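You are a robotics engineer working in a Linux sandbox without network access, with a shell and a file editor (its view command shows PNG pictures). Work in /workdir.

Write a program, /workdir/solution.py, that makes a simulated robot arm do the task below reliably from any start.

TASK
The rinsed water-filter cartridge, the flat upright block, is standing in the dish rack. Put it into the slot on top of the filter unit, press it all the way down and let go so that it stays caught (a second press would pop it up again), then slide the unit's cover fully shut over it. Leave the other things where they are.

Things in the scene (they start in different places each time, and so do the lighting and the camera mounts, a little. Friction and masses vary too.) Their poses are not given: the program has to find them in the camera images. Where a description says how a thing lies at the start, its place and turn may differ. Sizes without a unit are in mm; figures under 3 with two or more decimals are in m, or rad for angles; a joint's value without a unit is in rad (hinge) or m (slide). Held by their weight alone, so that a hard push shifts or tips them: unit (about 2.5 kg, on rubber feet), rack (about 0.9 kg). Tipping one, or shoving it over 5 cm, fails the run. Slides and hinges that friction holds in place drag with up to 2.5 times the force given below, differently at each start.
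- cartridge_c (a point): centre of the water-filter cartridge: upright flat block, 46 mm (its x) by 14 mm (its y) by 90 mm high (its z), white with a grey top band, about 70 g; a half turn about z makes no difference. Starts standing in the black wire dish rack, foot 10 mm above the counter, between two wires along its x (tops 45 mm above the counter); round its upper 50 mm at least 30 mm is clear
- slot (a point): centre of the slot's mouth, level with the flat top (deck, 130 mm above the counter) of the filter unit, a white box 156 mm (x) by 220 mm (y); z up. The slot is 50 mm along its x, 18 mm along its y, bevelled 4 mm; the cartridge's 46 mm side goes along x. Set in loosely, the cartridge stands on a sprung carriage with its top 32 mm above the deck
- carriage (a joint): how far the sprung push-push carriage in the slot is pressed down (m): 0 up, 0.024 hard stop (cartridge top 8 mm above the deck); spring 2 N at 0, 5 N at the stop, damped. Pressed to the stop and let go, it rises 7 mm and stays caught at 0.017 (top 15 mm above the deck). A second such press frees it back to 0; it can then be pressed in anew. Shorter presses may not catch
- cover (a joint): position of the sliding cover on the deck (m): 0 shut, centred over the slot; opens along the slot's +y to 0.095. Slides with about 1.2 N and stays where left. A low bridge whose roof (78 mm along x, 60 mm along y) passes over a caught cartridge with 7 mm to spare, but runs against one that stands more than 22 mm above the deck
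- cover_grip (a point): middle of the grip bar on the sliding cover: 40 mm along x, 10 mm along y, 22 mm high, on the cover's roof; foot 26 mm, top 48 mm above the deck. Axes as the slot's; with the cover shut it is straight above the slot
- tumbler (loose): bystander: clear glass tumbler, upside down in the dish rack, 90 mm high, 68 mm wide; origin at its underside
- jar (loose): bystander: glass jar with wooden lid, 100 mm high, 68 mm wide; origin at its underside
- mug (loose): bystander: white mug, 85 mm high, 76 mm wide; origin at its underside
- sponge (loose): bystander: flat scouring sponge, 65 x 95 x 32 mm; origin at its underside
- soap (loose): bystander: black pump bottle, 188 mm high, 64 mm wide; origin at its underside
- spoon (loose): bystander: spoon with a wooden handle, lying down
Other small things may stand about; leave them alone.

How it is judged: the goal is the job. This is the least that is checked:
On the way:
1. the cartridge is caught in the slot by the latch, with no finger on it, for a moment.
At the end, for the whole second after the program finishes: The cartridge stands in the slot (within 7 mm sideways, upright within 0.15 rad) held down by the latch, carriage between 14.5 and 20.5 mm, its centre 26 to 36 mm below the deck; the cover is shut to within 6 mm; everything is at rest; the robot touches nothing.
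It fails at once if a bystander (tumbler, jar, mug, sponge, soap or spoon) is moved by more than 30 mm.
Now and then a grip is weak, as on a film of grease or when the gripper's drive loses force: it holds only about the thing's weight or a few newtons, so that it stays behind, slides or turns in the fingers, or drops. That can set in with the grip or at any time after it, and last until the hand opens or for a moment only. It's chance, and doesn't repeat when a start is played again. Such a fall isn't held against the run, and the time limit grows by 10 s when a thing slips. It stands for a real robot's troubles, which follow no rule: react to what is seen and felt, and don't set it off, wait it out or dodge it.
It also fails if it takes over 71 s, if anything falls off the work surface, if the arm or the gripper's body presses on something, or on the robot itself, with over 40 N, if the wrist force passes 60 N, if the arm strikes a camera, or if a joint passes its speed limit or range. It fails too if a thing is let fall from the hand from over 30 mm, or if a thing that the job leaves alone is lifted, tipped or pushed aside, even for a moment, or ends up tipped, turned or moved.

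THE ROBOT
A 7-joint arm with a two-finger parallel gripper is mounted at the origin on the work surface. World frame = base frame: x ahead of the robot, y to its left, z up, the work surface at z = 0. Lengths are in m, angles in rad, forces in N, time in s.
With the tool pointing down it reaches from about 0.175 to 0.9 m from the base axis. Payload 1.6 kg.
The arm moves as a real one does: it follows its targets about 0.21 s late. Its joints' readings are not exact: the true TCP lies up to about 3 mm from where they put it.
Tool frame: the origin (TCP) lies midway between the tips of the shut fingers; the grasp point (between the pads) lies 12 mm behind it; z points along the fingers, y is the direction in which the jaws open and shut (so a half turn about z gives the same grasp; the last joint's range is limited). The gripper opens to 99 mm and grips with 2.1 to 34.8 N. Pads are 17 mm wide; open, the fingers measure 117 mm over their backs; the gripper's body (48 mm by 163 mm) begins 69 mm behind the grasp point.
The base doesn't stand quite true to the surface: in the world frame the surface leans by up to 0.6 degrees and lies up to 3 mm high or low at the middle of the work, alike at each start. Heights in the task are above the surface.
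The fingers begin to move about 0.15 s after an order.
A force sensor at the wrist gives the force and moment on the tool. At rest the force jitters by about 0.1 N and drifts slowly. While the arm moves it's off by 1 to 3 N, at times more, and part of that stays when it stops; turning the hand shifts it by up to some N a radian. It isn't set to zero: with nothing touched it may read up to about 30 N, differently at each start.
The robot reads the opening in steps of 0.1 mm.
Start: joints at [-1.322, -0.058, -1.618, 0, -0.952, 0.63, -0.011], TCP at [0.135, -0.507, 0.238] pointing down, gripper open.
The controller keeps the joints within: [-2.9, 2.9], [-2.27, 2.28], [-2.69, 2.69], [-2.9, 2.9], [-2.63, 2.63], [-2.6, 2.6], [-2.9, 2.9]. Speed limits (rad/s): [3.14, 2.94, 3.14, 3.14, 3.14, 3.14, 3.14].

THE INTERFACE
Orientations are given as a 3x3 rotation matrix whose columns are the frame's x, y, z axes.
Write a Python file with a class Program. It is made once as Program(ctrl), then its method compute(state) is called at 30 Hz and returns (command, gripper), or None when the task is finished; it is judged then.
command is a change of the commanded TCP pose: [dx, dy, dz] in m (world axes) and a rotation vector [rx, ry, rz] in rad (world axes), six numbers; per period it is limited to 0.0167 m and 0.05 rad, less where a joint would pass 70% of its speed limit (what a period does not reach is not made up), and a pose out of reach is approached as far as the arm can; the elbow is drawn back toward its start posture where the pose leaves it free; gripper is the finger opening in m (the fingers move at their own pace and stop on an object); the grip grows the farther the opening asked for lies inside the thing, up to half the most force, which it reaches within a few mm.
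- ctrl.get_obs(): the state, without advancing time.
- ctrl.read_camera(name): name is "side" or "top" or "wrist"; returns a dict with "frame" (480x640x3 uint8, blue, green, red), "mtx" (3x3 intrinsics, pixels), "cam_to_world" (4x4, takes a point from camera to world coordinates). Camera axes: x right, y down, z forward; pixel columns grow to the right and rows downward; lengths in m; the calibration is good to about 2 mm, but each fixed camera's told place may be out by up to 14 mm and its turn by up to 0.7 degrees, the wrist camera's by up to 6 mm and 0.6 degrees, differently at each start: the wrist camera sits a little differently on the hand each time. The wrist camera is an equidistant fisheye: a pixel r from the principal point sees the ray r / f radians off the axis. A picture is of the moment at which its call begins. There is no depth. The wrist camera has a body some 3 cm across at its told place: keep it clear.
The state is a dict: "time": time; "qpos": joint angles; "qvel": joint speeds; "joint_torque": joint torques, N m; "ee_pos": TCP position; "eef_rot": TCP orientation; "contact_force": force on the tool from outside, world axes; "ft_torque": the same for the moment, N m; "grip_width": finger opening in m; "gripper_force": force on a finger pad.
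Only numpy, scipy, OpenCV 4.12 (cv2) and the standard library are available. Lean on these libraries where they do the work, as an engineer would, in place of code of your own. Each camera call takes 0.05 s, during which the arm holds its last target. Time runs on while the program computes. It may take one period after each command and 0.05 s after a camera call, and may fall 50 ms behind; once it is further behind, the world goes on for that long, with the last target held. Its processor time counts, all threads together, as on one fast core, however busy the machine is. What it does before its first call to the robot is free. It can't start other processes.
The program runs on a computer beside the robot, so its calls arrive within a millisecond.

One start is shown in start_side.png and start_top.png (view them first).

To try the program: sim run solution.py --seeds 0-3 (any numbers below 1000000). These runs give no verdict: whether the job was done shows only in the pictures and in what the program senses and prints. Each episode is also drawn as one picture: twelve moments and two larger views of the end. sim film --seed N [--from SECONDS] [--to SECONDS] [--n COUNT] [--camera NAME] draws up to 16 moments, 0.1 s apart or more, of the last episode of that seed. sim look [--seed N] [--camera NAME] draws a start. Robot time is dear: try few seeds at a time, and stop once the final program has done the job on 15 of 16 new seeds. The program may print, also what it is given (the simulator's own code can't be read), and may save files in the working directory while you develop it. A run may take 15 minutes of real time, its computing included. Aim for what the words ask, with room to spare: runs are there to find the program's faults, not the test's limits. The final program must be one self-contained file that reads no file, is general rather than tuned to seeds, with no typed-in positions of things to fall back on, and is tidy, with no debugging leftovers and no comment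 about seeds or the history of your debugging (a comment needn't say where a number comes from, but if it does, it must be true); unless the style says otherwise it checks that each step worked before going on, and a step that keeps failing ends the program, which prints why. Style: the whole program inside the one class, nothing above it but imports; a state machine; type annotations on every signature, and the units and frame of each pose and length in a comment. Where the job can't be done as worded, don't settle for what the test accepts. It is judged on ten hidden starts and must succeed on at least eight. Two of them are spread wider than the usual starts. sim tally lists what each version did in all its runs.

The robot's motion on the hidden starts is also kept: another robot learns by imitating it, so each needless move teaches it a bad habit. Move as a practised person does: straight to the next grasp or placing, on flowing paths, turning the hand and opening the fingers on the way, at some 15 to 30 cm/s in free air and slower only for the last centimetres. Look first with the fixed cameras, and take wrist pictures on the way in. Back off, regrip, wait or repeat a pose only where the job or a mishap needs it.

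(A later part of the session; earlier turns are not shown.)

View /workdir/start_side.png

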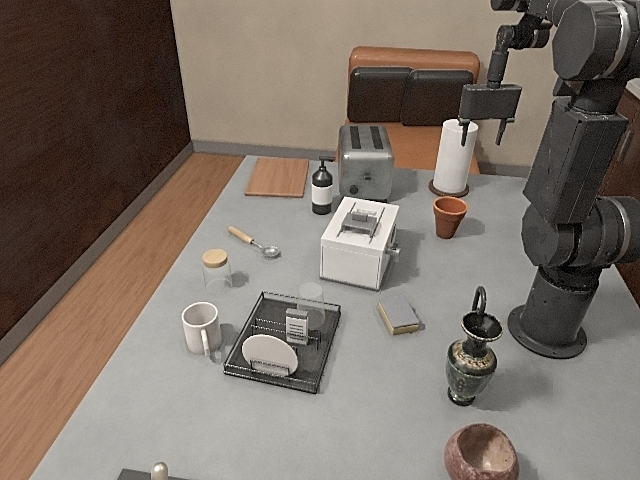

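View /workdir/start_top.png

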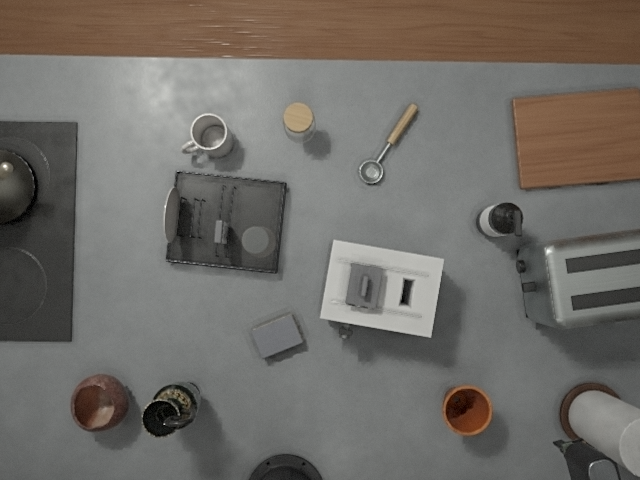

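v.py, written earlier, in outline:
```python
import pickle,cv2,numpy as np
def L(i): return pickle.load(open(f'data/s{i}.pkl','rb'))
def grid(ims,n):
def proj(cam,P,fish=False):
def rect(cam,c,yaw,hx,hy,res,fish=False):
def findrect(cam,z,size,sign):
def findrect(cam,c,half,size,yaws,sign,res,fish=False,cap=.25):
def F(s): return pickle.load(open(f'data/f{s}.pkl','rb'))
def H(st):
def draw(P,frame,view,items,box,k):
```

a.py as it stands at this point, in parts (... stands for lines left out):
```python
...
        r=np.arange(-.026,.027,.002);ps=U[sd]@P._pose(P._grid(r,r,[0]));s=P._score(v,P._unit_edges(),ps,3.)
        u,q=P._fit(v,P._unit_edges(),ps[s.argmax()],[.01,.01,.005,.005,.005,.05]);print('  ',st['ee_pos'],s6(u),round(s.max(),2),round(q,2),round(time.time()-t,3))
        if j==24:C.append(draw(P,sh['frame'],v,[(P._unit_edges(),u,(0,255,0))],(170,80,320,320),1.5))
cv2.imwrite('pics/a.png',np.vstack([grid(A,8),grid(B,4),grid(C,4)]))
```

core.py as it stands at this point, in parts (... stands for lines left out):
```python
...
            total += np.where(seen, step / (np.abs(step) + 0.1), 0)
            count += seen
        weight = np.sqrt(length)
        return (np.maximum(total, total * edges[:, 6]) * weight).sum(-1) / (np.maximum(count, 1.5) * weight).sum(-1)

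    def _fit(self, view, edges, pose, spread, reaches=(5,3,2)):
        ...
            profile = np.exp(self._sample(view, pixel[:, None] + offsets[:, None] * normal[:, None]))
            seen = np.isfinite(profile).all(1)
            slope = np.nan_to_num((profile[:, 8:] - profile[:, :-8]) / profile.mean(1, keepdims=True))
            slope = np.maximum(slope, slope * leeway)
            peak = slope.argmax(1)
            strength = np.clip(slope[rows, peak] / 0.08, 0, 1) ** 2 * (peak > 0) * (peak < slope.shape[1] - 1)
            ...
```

```bash
cd /workdir; sed -i 's/total \* edges\[:, 6\]/-total * edges[:, 6]/; s/slope, slope \* leeway/slope, -slope * leeway/' core.py; python3 a.py | sed -n 17,31p
cat > solution.py <<'E'
from collections.abc import Callable, Generator, Iterator, Sequence
from typing import Any

import cv2
import numpy as np
from numpy.typing import ArrayLike
from scipy.spatial.transform import Rotation


class Program:
    """Puts the filter cartridge into its slot, latches it and shuts the cover.

    A state machine: locate -> reach -> grasp -> carry -> insert -> press -> check_latch
    -> shut -> check_cover -> done. Each state is a generator that yields one arm command
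    per period and returns the name of the next state.

    Lengths are in m, angles in rad, forces in N and times in s. A pose is a 4x4 matrix,
    in the world frame unless its comment names another. The other frames are:
      tool:      origin at the TCP, z along the fingers, y along the jaws' travel
      slot:      origin in the slot's mouth, z up, the cover opens along +y
      cartridge: origin at its centre, x along its width, z toward the grey band
    An edge model has one row per straight edge: start (3), end (3), leeway. The picture
    should be brighter on the edge's left; leeway is what the opposite contrast is worth
    (1: just as much, -1: it counts against the match).
    """

    State = Generator[np.ndarray, None, str]
    View = dict[str, Any]
    Route = list[tuple[np.ndarray, float, float]]  # point (m, world), speed to it (m/s), corner radius (m)

    # The scene
    CARTRIDGE = np.array([0.046, 0.014, 0.090])  # size, m, cartridge frame
    BAND = 0.012                 # height of the grey band, m, cartridge z
    RACK = (0.204, 0.246)        # dark outline of the rack from above, m, along its own x and y
    RACK_FLOOR = 0.010           # m, world z
    DECK = (0.156, 0.220)        # m, slot x and y
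    DECK_MIDDLE = 0.050          # m, slot y
    DECK_HEIGHT = 0.130          # m, world z
    MOUTH = (0.058, 0.026)       # the slot with its bevel, m, slot x and y
    TOP_LOOSE, TOP_CAUGHT, TOP_STOP = 0.032, 0.015, 0.008  # the cartridge's top, m, slot z
    ROOF, ROOF_HEIGHT = (0.078, 0.060), 0.026              # the cover's roof, m, slot x, y and z
    BAR, BAR_HEIGHT = (0.040, 0.010), 0.048                # its grip bar, m, slot x, y and z
    COVER_TRAVEL = 0.095         # m, slot y

    # The robot
    FINGER = 1e-3 * np.array([   # a finger's outline in the wrist camera, m, tool frame, jaws shut
        [7.5, 0, -27.2], [6.8, 0, -2.2], [-6.8, 0, -2.2], [-7.5, 4.7, 0],
        [-7.5, 6.5, 0], [-8.5, 7.8, -38], [-8.5, 13, -38]])
    FINGER_HALF = 0.008          # half a fingertip's width, m, tool x
    GRASP_POINT = 0.012          # m behind the TCP, tool z
    BODY_ROW = 362               # the gripper's body hides the wrist picture from this pixel row on
    REACH = (0.175, 0.9)         # m from the base axis, world
    DOWN = np.array([[0., 1, 0, 0], [1, 0, 0, 0], [0, 0, -1, 0], [0, 0, 0, 1]])  # tool down, jaws along x

    # The motion
    PERIOD = 1 / 30
    FAST, NEAR, SLOW, CREEP = 0.27, 0.12, 0.05, 0.012  # m/s
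    ACCELERATION = 1.0           # m/s^2
    TURN_RATE = 1.0              # rad/s
    TRAVEL_HEIGHT = 0.215        # lowest point of the hand or its load on long moves, m, world z
    GRIP_DEPTH = 0.026           # fingertips below the cartridge's top, m, cartridge z
    PUSH_OPENING = 0.012         # jaws' opening for pressing and pushing, m, tool y
    MAX_VISITS = 4               # a state that is needed more often than this keeps failing

    def __init__(self, ctrl: Any) -> None:
        cv2.setNumThreads(1)
        self._ctrl = ctrl
        self._states = {
            "locate": self._locate, "reach": self._reach, "grasp": self._grasp, "carry": self._carry,
            "insert": self._insert, "press": self._press, "check_latch": self._check_latch,
            "shut": self._shut, "check_cover": self._check_cover, "search": self._search}
        self._machine = self._run()
        self._obs: dict[str, Any] = {}
        self._target = np.eye(4)       # commanded TCP pose, m, world
        self._velocity = np.zeros(3)   # of the commanded TCP, m/s, world
        self._spin = np.zeros(3)       # of the commanded TCP, rad/s, world
        self._opening = 0.099          # commanded opening, m, tool y
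        self._force = np.zeros(3)      # smoothed wrist force, N, world
        self._stepped = self._looked = 0.0  # times of the last command and the last wrist picture
        self._mount = np.eye(4)        # true pose of the wrist camera, m, in its told frame
        self._slot = np.eye(4)         # m, world
        self._cartridge = np.eye(4)    # where it stands or last stood, m, world
        self._held = np.eye(4)         # pose of the gripped cartridge, m, tool frame
        self._slot_seen = False        # whether the wrist camera has found the slot

    def compute(self, state: dict[str, Any]) -> tuple[np.ndarray, float] | None:
        self._obs = state
        self._force += 0.5 * (state["contact_force"] - self._force)
        command = next(self._machine, None)
        return None if command is None else (command, self._opening)

    def _run(self) -> Iterator[np.ndarray]:
        self._target = self._hand()
        name, visits = "locate", dict.fromkeys(self._states, 0)
        while name in self._states:
            visits[name] += 1
            if visits[name] > self.MAX_VISITS:
                name = self._report(f"step '{name}' keeps failing", "failed")
            else:
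                name = yield from self._states[name]()

    def _report(self, finding: str, following: str) -> str:
        print(f"{self._obs['time']:.1f} s: {finding} -> {following}")
        return following

    # ------------------------------------------------------------------ states

    def _locate(self) -> State:
        """Finds the unit and the cartridge in the top camera, and the wrist camera's true place."""
        shot = self._ctrl.read_camera("top")
        view = self._view(shot, False)
        for thing, found in (("unit", self._find_unit(view)), ("cartridge", self._find_in_rack(view)),
                             ("fingers", self._calibrate_wrist())):
            if not found:
                yield from self._hold(0.1)
                return self._report(f"cannot see the {thing}", "locate")
        return "reach"

    def _reach(self) -> State:
        """Brings the open fingers round the cartridge's narrow sides, looking on the way in."""
        self._held = self._choose_grip()
        start = self._target[:3, 3].copy()  # m, world
        rough, sightings = self._cartridge, []

        def plan() -> tuple[Program.Route, np.ndarray]:
            grasp = self._cartridge @ np.linalg.inv(self._held)  # TCP pose, m, world
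            point = grasp[:3, 3]
            return [(self._at_height(point, self.TRAVEL_HEIGHT), self.FAST, 0.04),
                    (point + [0, 0, self.GRIP_DEPTH + 0.008], 0.18, 0.005), (point, 0.08, 0)], grasp

        self._opening = 0.072
        for command in self._travel(plan):
            yield command
            gap = self._obs["ee_pos"] - self._cartridge[:3, 3]  # m, world
            if np.hypot(*gap[:2]) < 0.09 and len(sightings) < 5 and self._look_due(0.15):
                view = self._look()
                pose, score = self._sweep(view, self._cartridge_edges(view, rough), rough, 0.030, 0.002, (-0.1, 0, 0.1))
                pose, match = self._fit(view, self._cartridge_edges(view, pose), pose,
                                        (0.005, 0.005, 0.002, 0.01, 0.005, 0.1))
                if match > 0.45:
                    sightings.append((pose, score))
                    self._cartridge = self._consensus(sightings)
            if not sightings and self._target[2, 3] < self._cartridge[2, 3] + 0.065:
                return self._report("the wrist camera does not see the cartridge", "search")
        return "grasp"

    def _grasp(self) -> State:
        """Shuts the jaws and checks that they stop at the cartridge's width."""
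        self._opening = 0.030
        yield from self._hold(0.3)
        width = np.inf  # m, tool y
        for command in self._hold(1.0):
            if width - self._obs["grip_width"] < 0.0003:
                break
            width = self._obs["grip_width"]
            yield command
        return "carry" if self._gripping() else self._report("the jaws missed the cartridge", "search")

    def _carry(self) -> State:
        """Takes the cartridge to above the slot, watching it in the fingers."""
        lift = self._at_height(self._target[:3, 3], self.TRAVEL_HEIGHT + 0.045)  # m, world
        self._seat = self._choose_seat()

        def plan() -> tuple[Program.Route, np.ndarray]:
            above = self._over_slot(0.025)
            return [(lift, self.FAST, 0.05), (self._at_height(above[:3, 3], lift[2]), self.FAST, 0.025),
                    (above[:3, 3], self.NEAR, 0)], above

        for command in self._travel(plan, turn_leg=1, end_speed=self.SLOW):
            yield command
            if not self._gripping():
                return self._report("the cartridge slipped out", "search")
            near = np.hypot(*(self._obs["ee_pos"] - self._slot[:3, 3])[:2]) < 0.10
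            if self._look_due(0.15 if near else 0.3):
                view = self._look()
                self._track_held(view)
                if near:
                    self._track_slot(view)
        return "insert"

    def _insert(self) -> State:
        """Lowers the cartridge onto the carriage, giving way to the slot's walls."""
        def plan() -> tuple[Program.Route, np.ndarray]:
            seated = self._over_slot(self.TOP_LOOSE - self.CARTRIDGE[2])
            return [(self._over_slot(0.006)[:3, 3], self.SLOW, 0.002), (self._over_slot(-0.016)[:3, 3], self.SLOW, 0.002),
                    (seated[:3, 3], self.NEAR, 0)], seated

        rest = self._force.copy()
        for command in self._travel(plan):
            yield command
            load = self._force - rest
            if np.linalg.norm(load) > 9:
                return self._report("the cartridge jams", "failed")
        yield from self._hold(0.1)
        return "press"

    def _press(self) -> State:
        """Lets go, brings the fingertips together on the cartridge's top and presses to the stop."""
        self._opening = 0.056
        yield from self._hold(0.15)
        for command in self._slot_move([((0, 0, self.TOP_LOOSE + 0.010), self.FAST, 0)]):
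            yield command
        for command in self._hold(1.5):
            if self._in_slot_frame()[2] > self.TOP_LOOSE - 0.004:
                self._opening = self.PUSH_OPENING
            if self._obs["grip_width"] < 0.045:
                break
            yield command
        rest = self._force.copy()
        for command in self._slot_move([((0, 0, self.TOP_STOP + 0.003), self.SLOW, 0),
                                        ((0, 0, self.TOP_STOP - 0.012), self.CREEP, 0)]):
            yield command
            if self._force[2] - rest[2] > 9:
                return "check_latch"
        return self._report("no stop felt", "failed")

    def _check_latch(self) -> State:
        """Lifts the fingers off and sees how high the cartridge stands."""
        yield from self._slot_move([((0, 0, self.TOP_CAUGHT + 0.002), self.SLOW, 0),
                                    ((0, 0, self.BAR_HEIGHT + 0.012), self.FAST, 0)])
        self._look()
        return "shut"

    def _shut(self) -> State:
        """Reaches over the cover's bar and draws it along until the cover meets its stop."""
        touch = self.BAR[1] / 2 + self.FINGER_HALF       # TCP behind the bar's middle, m, slot y
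        behind = self.COVER_TRAVEL + touch + 0.008       # m, slot y
        high, low = self.BAR_HEIGHT + 0.012, self.ROOF_HEIGHT + 0.008  # m, slot z
        yield from self._slot_move([((0, behind, high), self.FAST, 0.008), ((0, behind, low), self.NEAR, 0)])
        rest = self._force.copy()
        for command in self._slot_move([((0, touch + 0.003, low), self.NEAR, 0), ((0, touch - 0.010, low), self.CREEP, 0)]):
            yield command
            if (self._force - rest) @ self._slot[:3, 1] > 7:
                break
        return "check_cover"

    def _check_cover(self) -> State:
        """Takes the hand away and sees where the cover stands."""
        y = self._in_slot_frame()[1] + 0.005
        yield from self._slot_move([((0, y, 0.038), self.NEAR, 0.004), ((0, y, 0.09), self.FAST, 0)])
        yield from self._hold(0.3)
        self._look()
        return "done"

    def _search(self) -> State:
        self._opening = 0.09
        yield from self._hold(1.0)
        self._look()
        return "failed"

    # ------------------------------------------------------------------ grasp geometry

    def _gripping(self) -> bool:
        return abs(self._obs["grip_width"] - self.CARTRIDGE[0]) < 0.005

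    def _last_joint(self, hand: np.ndarray) -> float:
        """The last joint's angle for a downward TCP pose (m, world)."""
        bearing = np.arctan2(hand[1, 3], hand[0, 3]) - np.arctan2(hand[1, 1], hand[0, 1])
        return float((bearing + 1.5 * np.pi) % (2 * np.pi) - np.pi)

    def _effort(self, hand: np.ndarray) -> float:
        """The turn needed to reach a TCP pose (m, world), with a penalty near the last joint's limit."""
        turn = Rotation.from_matrix(hand[:3, :3] @ self._target[:3, :3].T).magnitude()
        joint = self._last_joint(hand)
        return turn + 10 * (abs(joint) > 2.8)

    def _choose_grip(self) -> np.ndarray:
        """The cartridge's pose (m, tool frame) in the handier of the two half-turned grips."""
        tips = self._pose((0, 0, self.CARTRIDGE[2] / 2 - self.GRIP_DEPTH))  # m, cartridge frame
        grips = [tips @ self._pose(turn=(0, 0, flip)) @ self.DOWN for flip in (0, np.pi)]
        return np.linalg.inv(grips[np.argmin([self._effort(self._cartridge @ grip) for grip in grips])])

    def _choose_seat(self) -> np.ndarray:
        seats = [self._pose(turn=(0, 0, flip)) for flip in (0, np.pi)]
        return seats[np.argmin([self._effort(self._slot @ seat @ np.linalg.inv(self._held)) for seat in seats])]

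    def _over_slot(self, height: float) -> np.ndarray:
        """The TCP pose (m, world) that puts the held cartridge's foot at a height (m, slot z)."""
        return self._slot @ self._pose((0, 0, height + self.CARTRIDGE[2] / 2)) @ self._seat @ np.linalg.inv(self._held)

    # ------------------------------------------------------------------ motion

    def _hand(self) -> np.ndarray:
        """The measured TCP pose, m, world."""
        pose = np.eye(4)
        pose[:3, :3], pose[:3, 3] = self._obs["eef_rot"], self._obs["ee_pos"]
        return pose

    def _in_slot_frame(self) -> np.ndarray:
        """The measured TCP position, m, slot frame."""
        return (np.linalg.inv(self._slot) @ self._hand())[:3, 3]

    def _hold(self, duration: float) -> Iterator[np.ndarray]:
        self._velocity, self._spin = np.zeros(3), np.zeros(3)
        for _ in range(round(duration / self.PERIOD)):
            self._stepped = self._obs["time"]
            yield np.zeros(6)

    def _slot_move(self, route: Sequence[tuple[ArrayLike, float, float]], end_speed: float = 0.0) -> Iterator[np.ndarray]:
        """Follows a route whose points are in the slot frame (m), tool down and jaws along the slot."""
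        hands = [self._slot @ self._pose(turn=(0, 0, flip)) @ self.DOWN for flip in (0, np.pi)]
        hand = min(hands, key=self._effort)

        def plan() -> tuple[Program.Route, np.ndarray]:
            return [((self._slot @ self._pose(point))[:3, 3], speed, radius) for point, speed, radius in route], hand

        return self._travel(plan, end_speed=end_speed)

    def _travel(self, plan: Callable[[], tuple[Route, np.ndarray]], turn_leg: int = 0,
                end_speed: float = 0.0) -> Iterator[np.ndarray]:
        """Follows a route with rounded corners, turning the hand during one of its legs.

        plan gives the route and a pose with the final orientation. It is asked anew each
        period, so that what the camera sees on the way bends the path.
        """
        leg = 0
        while True:
            route, goal = plan()
            dt = float(np.clip(self._obs["time"] - self._stepped, self.PERIOD, 0.06))
            point, speed, radius = route[leg]
            heading, distance = self._split(point - self._target[:3, 3])
            axis, angle = self._turn_to(goal)
            last = leg == len(route) - 1
            exit_speed, lead = end_speed, 0.0  # lead: how far before the point the corner begins, m
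            if not last:
                bend = np.linalg.norm(self._split(route[leg + 1][0] - point)[0] - heading) + 1e-6
                exit_speed = min(speed, route[leg + 1][1], np.sqrt(2 * self.ACCELERATION * (radius + 0.001) / bend))
                lead = exit_speed ** 2 * bend / (2 * self.ACCELERATION)
            if distance <= max(lead, exit_speed * dt, 0.0002) and (leg < turn_leg or angle < (0.02 if last else 0.3)):
                if last:
                    return
                leg += 1
                continue
            braking = np.sqrt(exit_speed ** 2 + 1.2 * self.ACCELERATION * max(distance - lead - exit_speed * dt, 0))
            speed, rate = min(speed, braking, distance / dt), 0.0
            if leg >= turn_leg:
                speed = min(speed, distance * self.TURN_RATE / max(angle - 0.1, 1e-6))
                rate = min(self.TURN_RATE, angle / max(distance / route[leg][1], 0.15))
            self._velocity += self._limit(speed * heading - self._velocity, self.ACCELERATION * dt)
            self._spin += self._limit(rate * axis - self._spin, 6.0 * dt)
            step, turn = self._velocity * dt, self._limit(self._spin * dt, 0.04)
            self._target[:3, 3] += step
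            self._target[:3, :3] = Rotation.from_rotvec(turn).as_matrix() @ self._target[:3, :3]
            self._stepped = self._obs["time"]
            yield np.concatenate([step, turn])

    def _turn_to(self, goal: np.ndarray) -> tuple[np.ndarray, float]:
        return self._split(Rotation.from_matrix(goal[:3, :3] @ self._target[:3, :3].T).as_rotvec())

    # ------------------------------------------------------------------ finding things

    def _find_unit(self, view: View) -> bool:
        """Sets the slot's pose from the top view; the slot's mouth tells the deck's ends apart."""
        deck, score = self._find_rectangle(view, self.DECK_HEIGHT, self.DECK, 0.15)
        ends = deck @ self._pose(turn=[(0, 0, 0), (0, 0, np.pi)]) @ self._pose((0, -self.DECK_MIDDLE, 0))
        edges = self._unit_edges()
        ends = np.array([self._fit(view, edges, end, (0.01, 0.01, 1e-4, 1e-4, 1e-4, 0.1))[0] for end in ends])
        self._slot = ends[self._score(view, edges, ends, 2.0).argmax()]
        return score > 0.4

    def _find_in_rack(self, view: View) -> bool:
        """Sets the cartridge's pose from the top view: it stands on the rack's middle line."""
        thick_wires = dict(view, shade=cv2.erode(view["shade"], np.ones((3, 3), np.uint8)))
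        rack, _ = self._find_rectangle(thick_wires, 0.02, self.RACK, -0.25)
        rack[2, 3] = self.RACK_FLOOR + self.CARTRIDGE[2] / 2
        trials = self._grid(self._span(0.07, 0.002), self._span(0.016, 0.002), [0], [0], [0], (-0.07, 0, 0.07))
        poses = rack @ self._pose(trials[:, :3], trials[:, 3:])
        scores = self._score(view, self._cartridge_edges(view, rack), poses, 1.0)
        self._cartridge = poses[scores.argmax()]
        return scores.max() > 0.25

    def _calibrate_wrist(self) -> bool:
        """Corrects the wrist camera's told place by where it sees the fingers."""
        view = self._view(self._ctrl.read_camera("wrist"), True)
        tool = np.linalg.inv(view["pose"]) @ self._hand()  # m, told camera frame
        view["pose"] = np.eye(4)
        edges = np.vstack([self._chain(self._apply(tool, outline), 0.5) for outline in self._finger_outlines()])
        shifts = self._pose(self._grid(self._span(0.008, 0.0007), self._span(0.008, 0.0007), self._span(0.006, 0.002)))
        shift, match = self._fit(view, edges, shifts[self._score(view, edges, shifts, 1.5).argmax()], [0.004] * 6)
        self._mount = np.linalg.inv(shift)
        return match > 0.4

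    def _track_slot(self, view: View) -> None:
        """Refines the slot's pose in a wrist view."""
        edges = self._unit_edges()
        pose, _ = self._sweep(view, edges, self._slot, 0.028, 0.002, (0,))
        pose, match = self._fit(view, edges, pose, (0.01, 0.01, 0.005, 0.002, 0.002, 0.05))
        if match > 0.5:
            self._slot, self._slot_seen = pose, True

    def _track_held(self, view: View) -> None:
        """Follows the cartridge as it slides or turns between the pads, then blanks it in the view."""
        pose = view["hand"] @ self._held
        pose, match = self._fit(view, self._cartridge_edges(view, pose), pose, (0.0003, 0.002, 0.002, 0.03, 0.003, 0.003))
        if match > 0.6:
            self._held = np.linalg.inv(view["hand"]) @ pose
        self._blank(view, view["hand"] @ self._held, self._grid(*np.outer(self.CARTRIDGE, (-0.5, 0.5))))

    @staticmethod
    def _consensus(sightings: list[tuple[np.ndarray, float]]) -> np.ndarray:
        """Of scored poses (m, world), the latest in the best supported group."""
        points = np.array([pose[:3, 3] for pose, _ in sightings])
        support = (np.linalg.norm(points - points[:, None], axis=2) < 0.005) @ np.array([s for _, s in sightings]) ** 2
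        return sightings[np.flatnonzero(support > support.max() - 1e-9)[-1]][0]

    # ------------------------------------------------------------------ edge models

    def _unit_edges(self) -> np.ndarray:
        """The deck's rim and the slot's mouth, m, slot frame."""
        return np.vstack([self._chain(self._loop(self.DECK, self.DECK_MIDDLE, 0), 0.3, 4),
                          self._chain(self._loop(self.MOUTH, 0, 0)[::-1], -1)])

    def _cartridge_edges(self, view: View, pose: np.ndarray, length: float = CARTRIDGE[2]) -> np.ndarray:
        """The edges (m, cartridge frame) of the cartridge's upper length (m) that face the camera."""
        half = np.array([*self.CARTRIDGE[:2], length]) / 2
        middle = np.array([0, 0, self.CARTRIDGE[2] / 2 - half[2]])
        eye = (np.linalg.inv(pose) @ view["pose"])[:3, 3] - middle
        faces = np.vstack([np.eye(3), -np.eye(3)])
        facing = faces @ eye > np.tile(half, 2)
        edges = []
        for i in np.flatnonzero(facing):
            for j in np.flatnonzero(faces @ faces[i] == 0):
                centre, along = middle + (faces[i] + faces[j]) * half, np.cross(faces[i], faces[j]) * half
                if not facing[j] or i < j:
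                    edges.append([*(centre - along), *(centre + along), 1.0 if facing[j] else 0.7])
                if faces[j, 2] > 0:
                    centre[2] -= self.BAND
                    edges.append([*(centre - along), *(centre + along), -1.0])
        return np.array(edges)

    def _finger_outlines(self) -> tuple[np.ndarray, np.ndarray]:
        """Both fingers' outlines at the present opening, m, tool frame."""
        left = self.FINGER + [0, self._obs["grip_width"] / 2, 0]
        return left[::-1], left * [1, -1, 1]

    @staticmethod
    def _loop(size: tuple[float, float], y: float, z: float) -> np.ndarray:
        """The closed anticlockwise outline of a level rectangle about (0, y, z), m, model frame."""
        return np.array([[1, 1, 0], [-1, 1, 0], [-1, -1, 0], [1, -1, 0], [1, 1, 0]]) * [*size, 0] / 2 + [0, y, z]

    @staticmethod
    def _chain(points: np.ndarray, leeway: float, pieces: int = 1) -> np.ndarray:
        """The edge model of a polyline (m, model frame), each side cut into pieces."""
        return np.array([[*(a + (b - a) * i / pieces), *(a + (b - a) * (i + 1) / pieces), leeway]
                         for a, b in zip(points, points[1:]) for i in range(pieces)])

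    # ------------------------------------------------------------------ pictures

    @staticmethod
    def _view(shot: dict[str, Any], fisheye: bool) -> View:
        """A camera's log brightness with its calibration; wrist views lose wires and print."""
        grey = cv2.cvtColor(shot["frame"], cv2.COLOR_BGR2GRAY)
        if fisheye:
            grey = cv2.medianBlur(grey, 5)
        shade = cv2.log(cv2.GaussianBlur(grey.astype(np.float32), (0, 0), 0.7) + 10)
        return {"shade": shade, "mtx": np.float32(shot["mtx"]), "pose": shot["cam_to_world"], "fisheye": fisheye}

    def _look_due(self, interval: float) -> bool:
        return self._obs["time"] - self._looked > interval

    def _look(self) -> View:
        """A wrist view with the corrected mount and the hand blanked out."""
        hand = self._hand()
        view = self._view(self._ctrl.read_camera("wrist"), True)
        view.update(pose=view["pose"] @ self._mount, hand=hand)
        view["shade"][self.BODY_ROW:] = np.nan
        for outline in self._finger_outlines():
            self._blank(view, hand, np.vstack([outline, outline - [0, 0, 0.025]]))
        self._obs = self._ctrl.get_obs()
        self._looked = self._obs["time"]
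        return view

    def _blank(self, view: View, pose: np.ndarray, points: np.ndarray) -> None:
        """Marks as unseen what a convex body hides; its points are in m, in the frame of pose."""
        hull = cv2.convexHull(np.rint(self._project(view, pose, points)).astype(np.int32))
        cv2.fillConvexPoly(view["shade"], hull, np.nan)
        cv2.polylines(view["shade"], [hull], True, np.nan, 3)

    def _project(self, view: View, pose: np.ndarray, points: np.ndarray) -> np.ndarray:
        """The pixels of points (m, in the frame of pose), for one pose or a stack of them."""
        ray = self._apply(np.linalg.inv(view["pose"]) @ pose, points).astype(np.float32)
        radius = np.hypot(ray[..., 0], ray[..., 1]) + 1e-9
        scale = np.arctan2(radius, ray[..., 2]) / radius if view["fisheye"] else 1 / ray[..., 2]
        return ray[..., :2] * scale[..., None] * view["mtx"].diagonal()[:2] + view["mtx"][:2, 2]

    @staticmethod
    def _sample(view: View, pixels: np.ndarray) -> np.ndarray:
        return cv2.remap(view["shade"], np.float32(pixels), None, cv2.INTER_LINEAR, borderValue=np.nan)

    @staticmethod
    def _normals(along: np.ndarray) -> tuple[np.ndarray, np.ndarray]:
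        """The leftward unit normals and the lengths of vectors in the picture, pixels."""
        length = np.hypot(along[..., 0], along[..., 1]) + 1e-6
        return np.stack([along[..., 1], -along[..., 0]], -1) / length[..., None], length

    def _find_rectangle(self, view: View, height: float, size: tuple[float, float],
                        contrast: float) -> tuple[np.ndarray, float]:
        """The pose (m, world) and score of the best level rectangle ahead of the robot.

        It has the given size (m, its own x and y), lies at height (m, world z) and is
        brighter than its surroundings by contrast in log brightness (darker if negative).
        """
        cell, n = 0.004, 135  # the plan view's resolution (m, world) and half its width in cells
        middle = self._pose((np.mean(self.REACH), 0, height))
        cells = self._grid(np.arange(-n, n + 1), np.arange(-n, n + 1), [0])[:, [1, 0, 2]] * cell
        pixels = self._project(view, middle, cells).reshape(2 * n + 1, 2 * n + 1, 2)
        plan = cv2.remap(view["shade"], pixels, None, cv2.INTER_LINEAR, borderMode=cv2.BORDER_REPLICATE)
        plan = cv2.GaussianBlur(plan, (0, 0), 0.6)
        a, b = (round(side / 2 / cell) for side in size)
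        best = (middle, -np.inf)
        for yaw in np.arange(-90.0, 90.0, 3.0):
            turned = cv2.warpAffine(plan, cv2.getRotationMatrix2D((n, n), yaw, 1), plan.shape,
                                    borderMode=cv2.BORDER_REPLICATE)
            across = cv2.blur(np.clip(cv2.Sobel(turned, -1, 1, 0, ksize=1) / contrast, -1, 1), (1, 2 * b + 1))
            along = cv2.blur(np.clip(cv2.Sobel(turned, -1, 0, 1, ksize=1) / contrast, -1, 1), (2 * a + 1, 1))
            sides = np.array([across[b:-b, :-2 * a], -across[b:-b, 2 * a:], along[:-2 * b, a:-a], -along[2 * b:, a:-a]])
            _, score, _, (i, j) = cv2.minMaxLoc((sides.mean(0) + sides.min(0)) / 2)
            if score > best[1]:
                shift = self._pose(((i + a - n) * cell, (j + b - n) * cell, 0))
                best = (middle @ self._pose(turn=(0, 0, np.radians(yaw))) @ shift, score)
        return best

    def _score(self, view: View, edges: np.ndarray, poses: np.ndarray, reach: float) -> np.ndarray:
        """For each pose, the contrast (at most 1) between reach pixels either side of the edges."""
        start = self._project(view, poses, edges[:, :3])
        along = self._project(view, poses, edges[:, 3:6]) - start
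        normal, length = self._normals(along)
        total, count = np.zeros_like(length), np.zeros_like(length)
        for share in (0.1, 0.3, 0.5, 0.7, 0.9):
            pixels = start + share * along
            step = self._sample(view, pixels + reach * normal) - self._sample(view, pixels - reach * normal)
            seen = np.isfinite(step)
            total += np.where(seen, step / (np.abs(step) + 0.1), 0)
            count += seen
        weight = np.sqrt(length)
        return (np.maximum(total, -total * edges[:, 6]) * weight).sum(-1) / (np.maximum(count, 1.5) * weight).sum(-1)

    def _sweep(self, view: View, edges: np.ndarray, pose: np.ndarray, radius: float, step: float,
               yaws: Sequence[float]) -> tuple[np.ndarray, float]:
        """The best pose and its score among level shifts (radius and step in m, world) and yaws."""
        shifts = self._grid(self._span(radius, step), self._span(radius, step), [0]) + pose[:3, 3]
        turned = self._pose(turn=self._grid([0], [0], yaws)) @ pose
        poses = np.repeat(turned, len(shifts), axis=0)
        poses[:, :3, 3] = np.tile(shifts, (len(turned), 1))
        scores = self._score(view, edges, poses, 2.0)
        return poses[scores.argmax()], float(scores.max())

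    def _fit(self, view: View, edges: np.ndarray, pose: np.ndarray, spread: Sequence[float]) -> tuple[np.ndarray, float]:
        """Draws a pose onto the picture's edges; also gives the share of the model that matches.

        spread is how far off the pose may be: three shifts (m) and three turns in its own frame.
        """
        along = edges[:, 3:6] - edges[:, :3]
        points = (edges[:, :3] + np.linspace(0.12, 0.88, 7)[:, None, None] * along).reshape(-1, 3)
        ahead, leeway = points + 0.05 * np.tile(along, (7, 1)), np.tile(edges[:, 6:], (7, 1))
        nudges = self._pose(1e-3 * np.eye(6)[:, :3], 1e-3 * np.eye(6)[:, 3:])
        prior, moved = np.diag(1 / np.square(spread)), np.zeros(6)
        for reach in (4, 3, 2):  # pixels searched on either side of an edge
            pixels = self._project(view, pose, points)
            normal, _ = self._normals(self._project(view, pose, ahead) - pixels)
            offsets = self._span(reach + 1, 0.25)
            profile = np.exp(self._sample(view, pixels[:, None] + offsets[:, None] * normal[:, None]))
            slope = np.nan_to_num((profile[:, 8:] - profile[:, :-8]) / profile.mean(1, keepdims=True))
            slope = np.maximum(slope, -slope * leeway)
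            miss = offsets[slope.argmax(1) + 4]
            strength = np.clip(slope.max(1) / 0.08, 0, 1) ** 2 * (np.abs(miss) < reach)
            jacobian = ((self._project(view, pose @ nudges, points) - pixels) * normal).sum(-1).T / 1e-3
            change = np.zeros(6)
            for scale in (reach, reach / 2, reach / 3):
                weighted = jacobian.T * strength / (1 + ((miss - jacobian @ change) / scale) ** 2) ** 2
                change = np.linalg.solve(weighted @ jacobian + prior, weighted @ miss - prior @ moved)
            moved += change
            pose = pose @ self._pose(change[:3], change[3:])
        seen = max(np.isfinite(profile).all(1).sum(), len(points) / 3)
        return pose, float(strength @ (np.abs(miss - jacobian @ change) < 1.2) / seen)

    # ------------------------------------------------------------------ small geometry

    @staticmethod
    def _pose(position: ArrayLike = (0, 0, 0), turn: ArrayLike = (0, 0, 0)) -> np.ndarray:
        """A pose, or a stack of them, from positions (m, parent frame) and rotation vectors."""
        pose = np.zeros(np.broadcast_shapes(np.shape(position), np.shape(turn))[:-1] + (4, 4))
        pose[..., :3, :3] = Rotation.from_rotvec(turn).as_matrix()
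        pose[..., :3, 3], pose[..., 3, 3] = position, 1.0
        return pose

    @staticmethod
    def _apply(pose: np.ndarray, points: np.ndarray) -> np.ndarray:
        """Takes points (m) from the frame of a pose, or of each in a stack, to its parent frame."""
        return points @ np.swapaxes(pose[..., :3, :3], -1, -2) + pose[..., None, :3, 3]

    @staticmethod
    def _at_height(point: np.ndarray, height: float) -> np.ndarray:
        """The point (m, world) moved to a height (m, world z)."""
        return np.array([point[0], point[1], height])

    @staticmethod
    def _split(vector: np.ndarray) -> tuple[np.ndarray, float]:
        """A vector's direction and size."""
        size = float(np.linalg.norm(vector))
        return vector / max(size, 1e-9), size

    @staticmethod
    def _limit(vector: np.ndarray, size: float) -> np.ndarray:
        return vector * min(1.0, size / max(np.linalg.norm(vector), 1e-9))

    @staticmethod
    def _span(radius: float, step: float) -> np.ndarray:
        return np.arange(-round(radius / step), round(radius / step) + 1) * step

    @staticmethod
    def _grid(*axes: ArrayLike) -> np.ndarray:
        return np.stack(np.meshgrid(*axes, indexing="ij"), -1).reshape(-1, len(axes))
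E
cat > wrap.py <<'E'

import pickle
Base=Program
class Program(Base):
    def __init__(s,c):
        outer=s
        class C:
            def get_obs(_): return c.get_obs()
            def read_camera(_,n):
                r=c.read_camera(n); outer.pics.append(dict(name=n,shot=r,obs=outer._obs,state=outer.name,fits=[])); return r
        s.c=c;s.pics=[];s.log=[];s.name=''
        super().__init__(C())
        def w(n,f):
            def g():
                s.name=n;s.t0=s._obs['time'];s.seq.append(f"{n}@{s.t0:.1f}");return f()
            return g
        s.seq=[];s._states={n:w(n,f) for n,f in s._states.items()}
    def _fit(s,v,e,p,sp):
        r=super()._fit(v,e,p,sp); s.pics[-1]['fits'].append((e,r[0],r[1],v['pose'])); return r
    def inject(s,r): return r
    def compute(s,st):
        try: r=super().compute(st)
        except Exception:
            import traceback;print(traceback.format_exc());r=None
        s.log.append(dict(st,state=s.name,target=s._target.copy(),opening=s._opening,slot=s._slot,held=s._held,cart=s._cartridge))
        if r is None or st['time']>69:
            key=int(abs(s.pics[0]['shot']['cam_to_world'][0,3])*1e9)%1000000
            pickle.dump(dict(pics=s.pics,log=s.log,mount=s._mount,end={n:s.c.read_camera(n) for n in('top','side','wrist')}),open(f'data/r_{key}.pkl','wb'));print(*s.seq,'key',key)
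            return None
        return s.inject(r)
E
cat > go.sh <<'E'
cat solution.py wrap.py $2 > dev.py; sim run dev.py --seeds $1 > /tmp/o; grep -v "drawn, picture" /tmp/o | sed 's/peaks (forces.*limit)//'
awk '/^seed [0-9]+:/{s=$2;gsub(":","",s)} / key [0-9]+/{system("mv data/r_"$NF".pkl data/r"s".pkl")}' /tmp/o
E
cat >> v.py <<'E'
from scipy.spatial.transform import Rotation
def R(s): return pickle.load(open(f'data/r{s}.pkl','rb'))
def s6(p): return np.r_[p[:3,3]*1e3,np.degrees(Rotation.from_matrix(p[:3,:3]).as_rotvec())].round(1)
E
cat > tr.py <<'E'
from v import *
import sys
d=R(sys.argv[1]);a,b,n=float(sys.argv[2]),float(sys.argv[3]),int(sys.argv[4]);f0=d['log'][0]['contact_force']
for l in d['log'][::n]:
    if a<=l['time']<=b:
        S=np.linalg.inv(l['slot']);print(f"{l['time']:.2f} {l['state']:8}",s6(S@l['target'])[:3],s6(S@H(l))[:3],(S[:3,:3]@(l['contact_force']-f0)).round(1),round(l['grip_width']*1e3,1),round(l['gripper_force'],1))
E
cat > pv.py <<'E'
from v import *
import sys
from solution import Program
P=Program(None);d=R(sys.argv[1]);A=[];a,b=(float(x) for x in sys.argv[2:4]) if len(sys.argv)>2 else (.5,99)
for p in d['pics']:
    if p['name']!='wrist' or not a<=p['obs']['time']<=b or p['state']=='locate': continue
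    v=P._view(p['shot'],True);v['pose']=v['pose']@d['mount']
    print(round(p['obs']['time'],2),p['state'],*[f"{s6(f[1] if len(f[0])>=20 or p['state'] not in ('carry','insert') else P.DOWN@np.linalg.inv(H(p['obs']))@f[1])} {f[2]:.2f}" for f in p['fits'][-3:]])
    im=draw(P,p['shot']['frame'],v,[(f[0],f[1],(0,255,0)) for f in p['fits'][-3:]],(192,140,256,256),1.5);cv2.putText(im,f"{p['obs']['time']:.1f} {p['state']}",(5,20),0,.6,(0,255,255));A.append(im)
cv2.imwrite('pics/a.png',grid(A[:25],5))
E
sh go.sh 0; python3 pv.py 0; python3 tr.py 0 3.5 30 3
```

View /workdir/pics/a.png

```text
13 [556.8 228.5  55.    0.    0.   15. ]
   [0.5383 0.1848 0.2407] [541.4 197.9  55.2  -0.6  -0.1  15.2] 0.39 0.5 0.01
   [0.5533 0.21   0.2398] [540.6 198.2  54.8   0.1   0.   15. ] 0.37 0.45 0.008
   [0.5545 0.2115 0.2293] [540.7 198.5  54.8   0.    0.   14.8] 0.47 0.42 0.006
   [0.5542 0.2116 0.2011] [541.1 198.3  55.3  -0.5  -0.1  15.3] 0.46 0.5 0.007
   [0.5541 0.2117 0.1678] [541.  198.4  55.3  -0.7  -0.1  15. ] 0.47 0.54 0.006
   [0.554  0.2116 0.1394] [540.5 199.2  53.5  -0.6   0.1  14.8] 0.53 0.53 0.006
   [0.5543 0.2117 0.1254] [540.6 199.5  52.1  -0.1   0.1  15.5] 0.55 0.51 0.006
[ 640.9 -266.2  130.     0.    -0.    15. ]
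   [ 0.6233 -0.1696  0.2604] [ 624.4 -275.   132.5    0.2   -0.    14.5] 0.71 0.82 0.007
   [ 0.6366 -0.2432  0.2598] [ 624.9 -274.8  131.9   -0.     0.    14.5] 0.64 0.73 0.006
   [ 0.641  -0.2617  0.2569] [ 624.9 -274.7  131.1   -0.2   -0.    14.6] 0.69 0.78 0.006
   [ 0.6409 -0.2625  0.2229] [ 625.1 -274.5  131.5   -0.1   -0.    14.5] 0.65 0.8 0.006
   [ 0.6408 -0.2627  0.1831] [ 625.4 -274.1  132.1   -0.1   -0.    14.5] 0.6 0.67 0.006
   [ 0.6409 -0.2627  0.1702] [ 625.5 -274.   132.2   -0.1   -0.    14.5] 0.58 0.69 0.006
seed 0: ran (10.45 s, 0.08 s of it while the program computed)
  : {'wrist_N': 17.06, 'joint_speed': 0.27}
  printed:
    9.0 s: the cartridge jams -> failed
    locate@0.0 reach@0.0 grasp@4.8 carry@5.1 insert@8.2 key 193086
1 run
3.35 reach [470.8 272.3  54.4  -0.1  -0.    7.3] 0.79
3.57 reach [470.  271.6  54.2  -0.3  -0.1   5.5] 0.71
3.78 reach [470.  271.3  54.1  -0.5   0.    5.3] 0.66
4.0 reach [470.3 271.3  53.2  -0.5   0.    7.3] 0.65
4.22 reach [469.7 271.8  53.1  -0.4  -0.1   5.6] 0.60
5.13 carry [  0.1   0.8 -19.    0.5  -0.    0. ] 0.81
5.52 carry [  0.2   0.6 -19.1  -0.2  -0.    0. ] 0.82
5.9 carry [  0.4   0.4 -18.1   0.5  -0.1   0. ] 0.63
6.28 carry [  0.5   0.4 -17.7   0.8  -0.1   0. ] 0.64
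6.67 carry [  0.5   0.1 -17.4   0.7  -0.1   0. ] 0.64
7.05 carry [  0.5   0.5 -17.4   0.7  -0.1   0. ] 0.38
7.4 carry [  0.5   1.  -18.2   0.7  -0.1   0. ] 0.53
7.62 carry [  0.4   0.9 -18.2   0.4  -0.1   0. ] 0.36 [ 504.9 -137.6  134.3    0.     0.     8.5] 0.80
7.83 carry [  0.4   0.5 -16.8  -0.1  -0.1   0. ] 0.52 [ 505.3 -137.9  134.3    0.     0.     8.4] 0.74
8.05 carry [  0.6   0.9 -18.    0.8  -0.1   0. ] 0.60 [ 505.4 -137.4  134.3   -0.     0.     8.4] 0.77
3.53 reach    [ 20.9 411.2  76.7] [  7.  377.5  86. ] [ 0.8  0.  -0.8] 72.0 0.0
3.68 reach    [ 21.3 413.6  57.2] [ 16.2 399.9  81.8] [0.3 0.5 0.4] 72.0 0.0
3.78 reach    [ 20.4 411.6  34.5] [ 19.4 407.9  74.7] [0.2 0.  0.9] 72.0 0.0
3.93 reach    [ 19.6 410.   16.6] [ 20.2 411.3  54.8] [-0.4  0.5 -0.5] 72.0 0.0
4.08 reach    [ 18.8 408.   -6. ] [ 20.  410.5  31.2] [ 0.4 -0.6 -0. ] 72.0 0.0
4.18 reach    [ 18.4 406.9 -19.4] [ 19.  409.7  15.8] [ 0.1 -0.7  0.1] 72.0 0.0
4.33 reach    [ 18.2 406.9 -29.5] [ 18.3 407.9  -7.1] [-0.2  0.  -0.4] 72.0 0.0
4.43 reach    [ 18.1 406.9 -37.5] [ 17.9 407.1 -17.9] [-0.2  0.2 -0.1] 72.0 0.0
4.53 reach    [ 17.9 407.  -45.5] [ 18.4 407.1 -26.2] [ 0.4  0.4 -0.3] 72.0 0.0
4.63 reach    [ 17.8 407.  -53.5] [ 18.5 407.1 -34.2] [ 0.4  0.2 -0. ] 72.0 0.0
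4.73 reach    [ 17.7 407.  -58.1] [ 18.3 407.  -42.4] [ 0.4 -0.3  0.3] 72.0 0.0
4.83 grasp    [ 17.7 407.  -58.1] [ 17.9 406.9 -50.4] [ 0.2 -0.1 -0.3] 72.0 0.0
4.93 grasp    [ 17.7 407.  -58.1] [ 17.2 406.6 -55.6] [ 0.4  0.3 -0.2] 71.0 0.0
5.03 grasp    [ 17.7 407.  -58.1] [ 17.5 406.7 -57.2] [ 0.1 -0.  -0.2] 51.3 0.0
5.13 carry    [ 17.7 407.  -51.4] [ 17.8 406.9 -57.3] [-0.6 -0.2  1.1] 45.9 17.4
5.28 carry    [ 17.7 407.  -35.4] [ 17.9 406.9 -57.1] [ 0.2 -0.2 -1.1] 45.9 17.4
5.38 carry    [ 17.7 407.  -10.1] [ 16.5 406.4 -52.9] [ 0.   0.2 -1.7] 45.9 17.4
5.48 carry    [ 17.7 407.   16.9] [ 16.4 406.3 -38.8] [-0.2 -0.5 -1.7] 45.9 17.4
5.63 carry    [ 17.7 407.   51.1] [ 19.1 407.3  -3.3] [-0.3  0.6 -0.3] 45.9 17.4
5.73 carry    [ 17.7 407.   78.1] [ 19.  407.2  19.4] [ 0.6 -0.5 -0.1] 45.9 17.4
5.83 carry    [ 17.6 404.5 102.8] [ 18.5 407.   44. ] [ 0.4 -0.6 -1.3] 45.9 17.4
5.98 carry    [ 17.  390.4 123.6] [ 19.1 406.3  83.2] [0.6 0.4 0.3] 45.9 17.4
6.08 carry    [ 16.1 371.7 132.4] [ 19.2 402.5 102.8] [ 0.4  1.2 -0.6] 45.9 17.4
6.18 carry    [ 15.  346.4 134.1] [ 17.8 391.8 116.8] [-0.2  0.6  0.1] 45.9 17.4
6.28 carry    [ 13.5 312.2 133.7] [ 17.1 374.8 126.7] [-0.9  0.6 -0.2] 45.9 17.4
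6.43 carry    [ 12.3 285.3 133.4] [ 15.6 342.7 133.3] [-0.4  0.5 -0.8] 45.9 17.4
6.53 carry    [ 11.1 258.3 133. ] [ 14.3 319.3 133.9] [-0.8 -0.2 -0.5] 45.9 17.4
6.63 carry    [  9.9 231.3 132.7] [ 13.  293.5 133.8] [-0.1  0.2 -0.8] 45.9 17.4
6.78 carry    [  8.3 197.1 132.3] [ 11.2 254.5 133.7] [-0.3 -0.7 -0.9] 45.9 17.4
6.88 carry    [  7.1 170.1 132. ] [ 10.1 231.3 133.5] [0.6 0.2 0.2] 45.9 17.4
6.98 carry    [  5.9 143.1 131.7] [  9.  205.6 133.1] [ 0.3  0.2 -0.4] 45.9 17.4
7.13 carry    [  4.4 109.  131.3] [  6.8 165.7 132.6] [-0.3 -0.3 -0.1] 45.9 17.4
7.23 carry    [  3.2  82.  131. ] [  5.  142.5 131.9] [ 0.1  1.3 -1. ] 45.9 17.4
7.33 carry    [  2.   55.  130.6] [  4.2 117.5 131.8] [ 0.4 -0.1 -0.9] 45.9 17.4
7.48 carry    [  0.7  26.8 130.3] [  2.5  77.9 131.4] [ 0.2 -0.1 -0.8] 45.9 17.4
7.58 carry    [  0.   11.8 130.1] [  1.3  55.7 130.8] [ 0.7  0.  -1.2] 45.9 17.4
7.73 carry    [  1.7   2.8 124.8] [  9.5  30.2 126. ] [ 0.   0.1 -0.6] 45.9 17.4
7.83 carry    [ -1.5  -0.6 114. ] [  6.9  17.6 125.3] [ 0.5  0.1 -0.5] 45.9 17.4
7.98 carry    [ -1.1  -0.3 102. ] [  1.3   4.8 122.9] [-0.5 -0.4 -0.3] 45.9 17.4
8.13 carry    [-0.6 -0.1 89. ] [ -0.6   0.5 111.5] [-0.1 -0.3 -0.8] 45.9 17.4
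8.23 insert   [-0.6 -0.  84. ] [ -1.2   0.4 101.5] [ 0.   0.1 -0.3] 45.9 17.4
8.33 insert   [-0.5  0.  79. ] [-1.   0.3 92.7] [ 0.1 -0.8 -0.6] 45.9 17.4
8.43 insert   [-0.5  0.  74. ] [-0.8  0.2 86.1] [-0.3 -0.3 -0.7] 45.9 17.4
8.53 insert   [-0.5  0.1 69. ] [-0.5  0.1 81. ] [ 0.2  0.4 -0.8] 45.9 17.4
8.63 insert   [-0.5  0.1 64. ] [-0.4 -0.  76. ] [ 0.1 -0.5 -1.1] 45.9 17.4
8.73 insert   [-0.5  0.1 59. ] [-0.4 -0.1 70.9] [ 0.6  0.  -0.4] 45.9 17.4
8.83 insert   [-0.5  0.1 54. ] [-0.4 -0.1 65.8] [-0.   0.1 -0.9] 45.9 17.4
8.93 insert   [-0.5  0.1 49. ] [-0.4 -0.1 60.7] [-0.5  0.1 -0.6] 45.9 17.4
```

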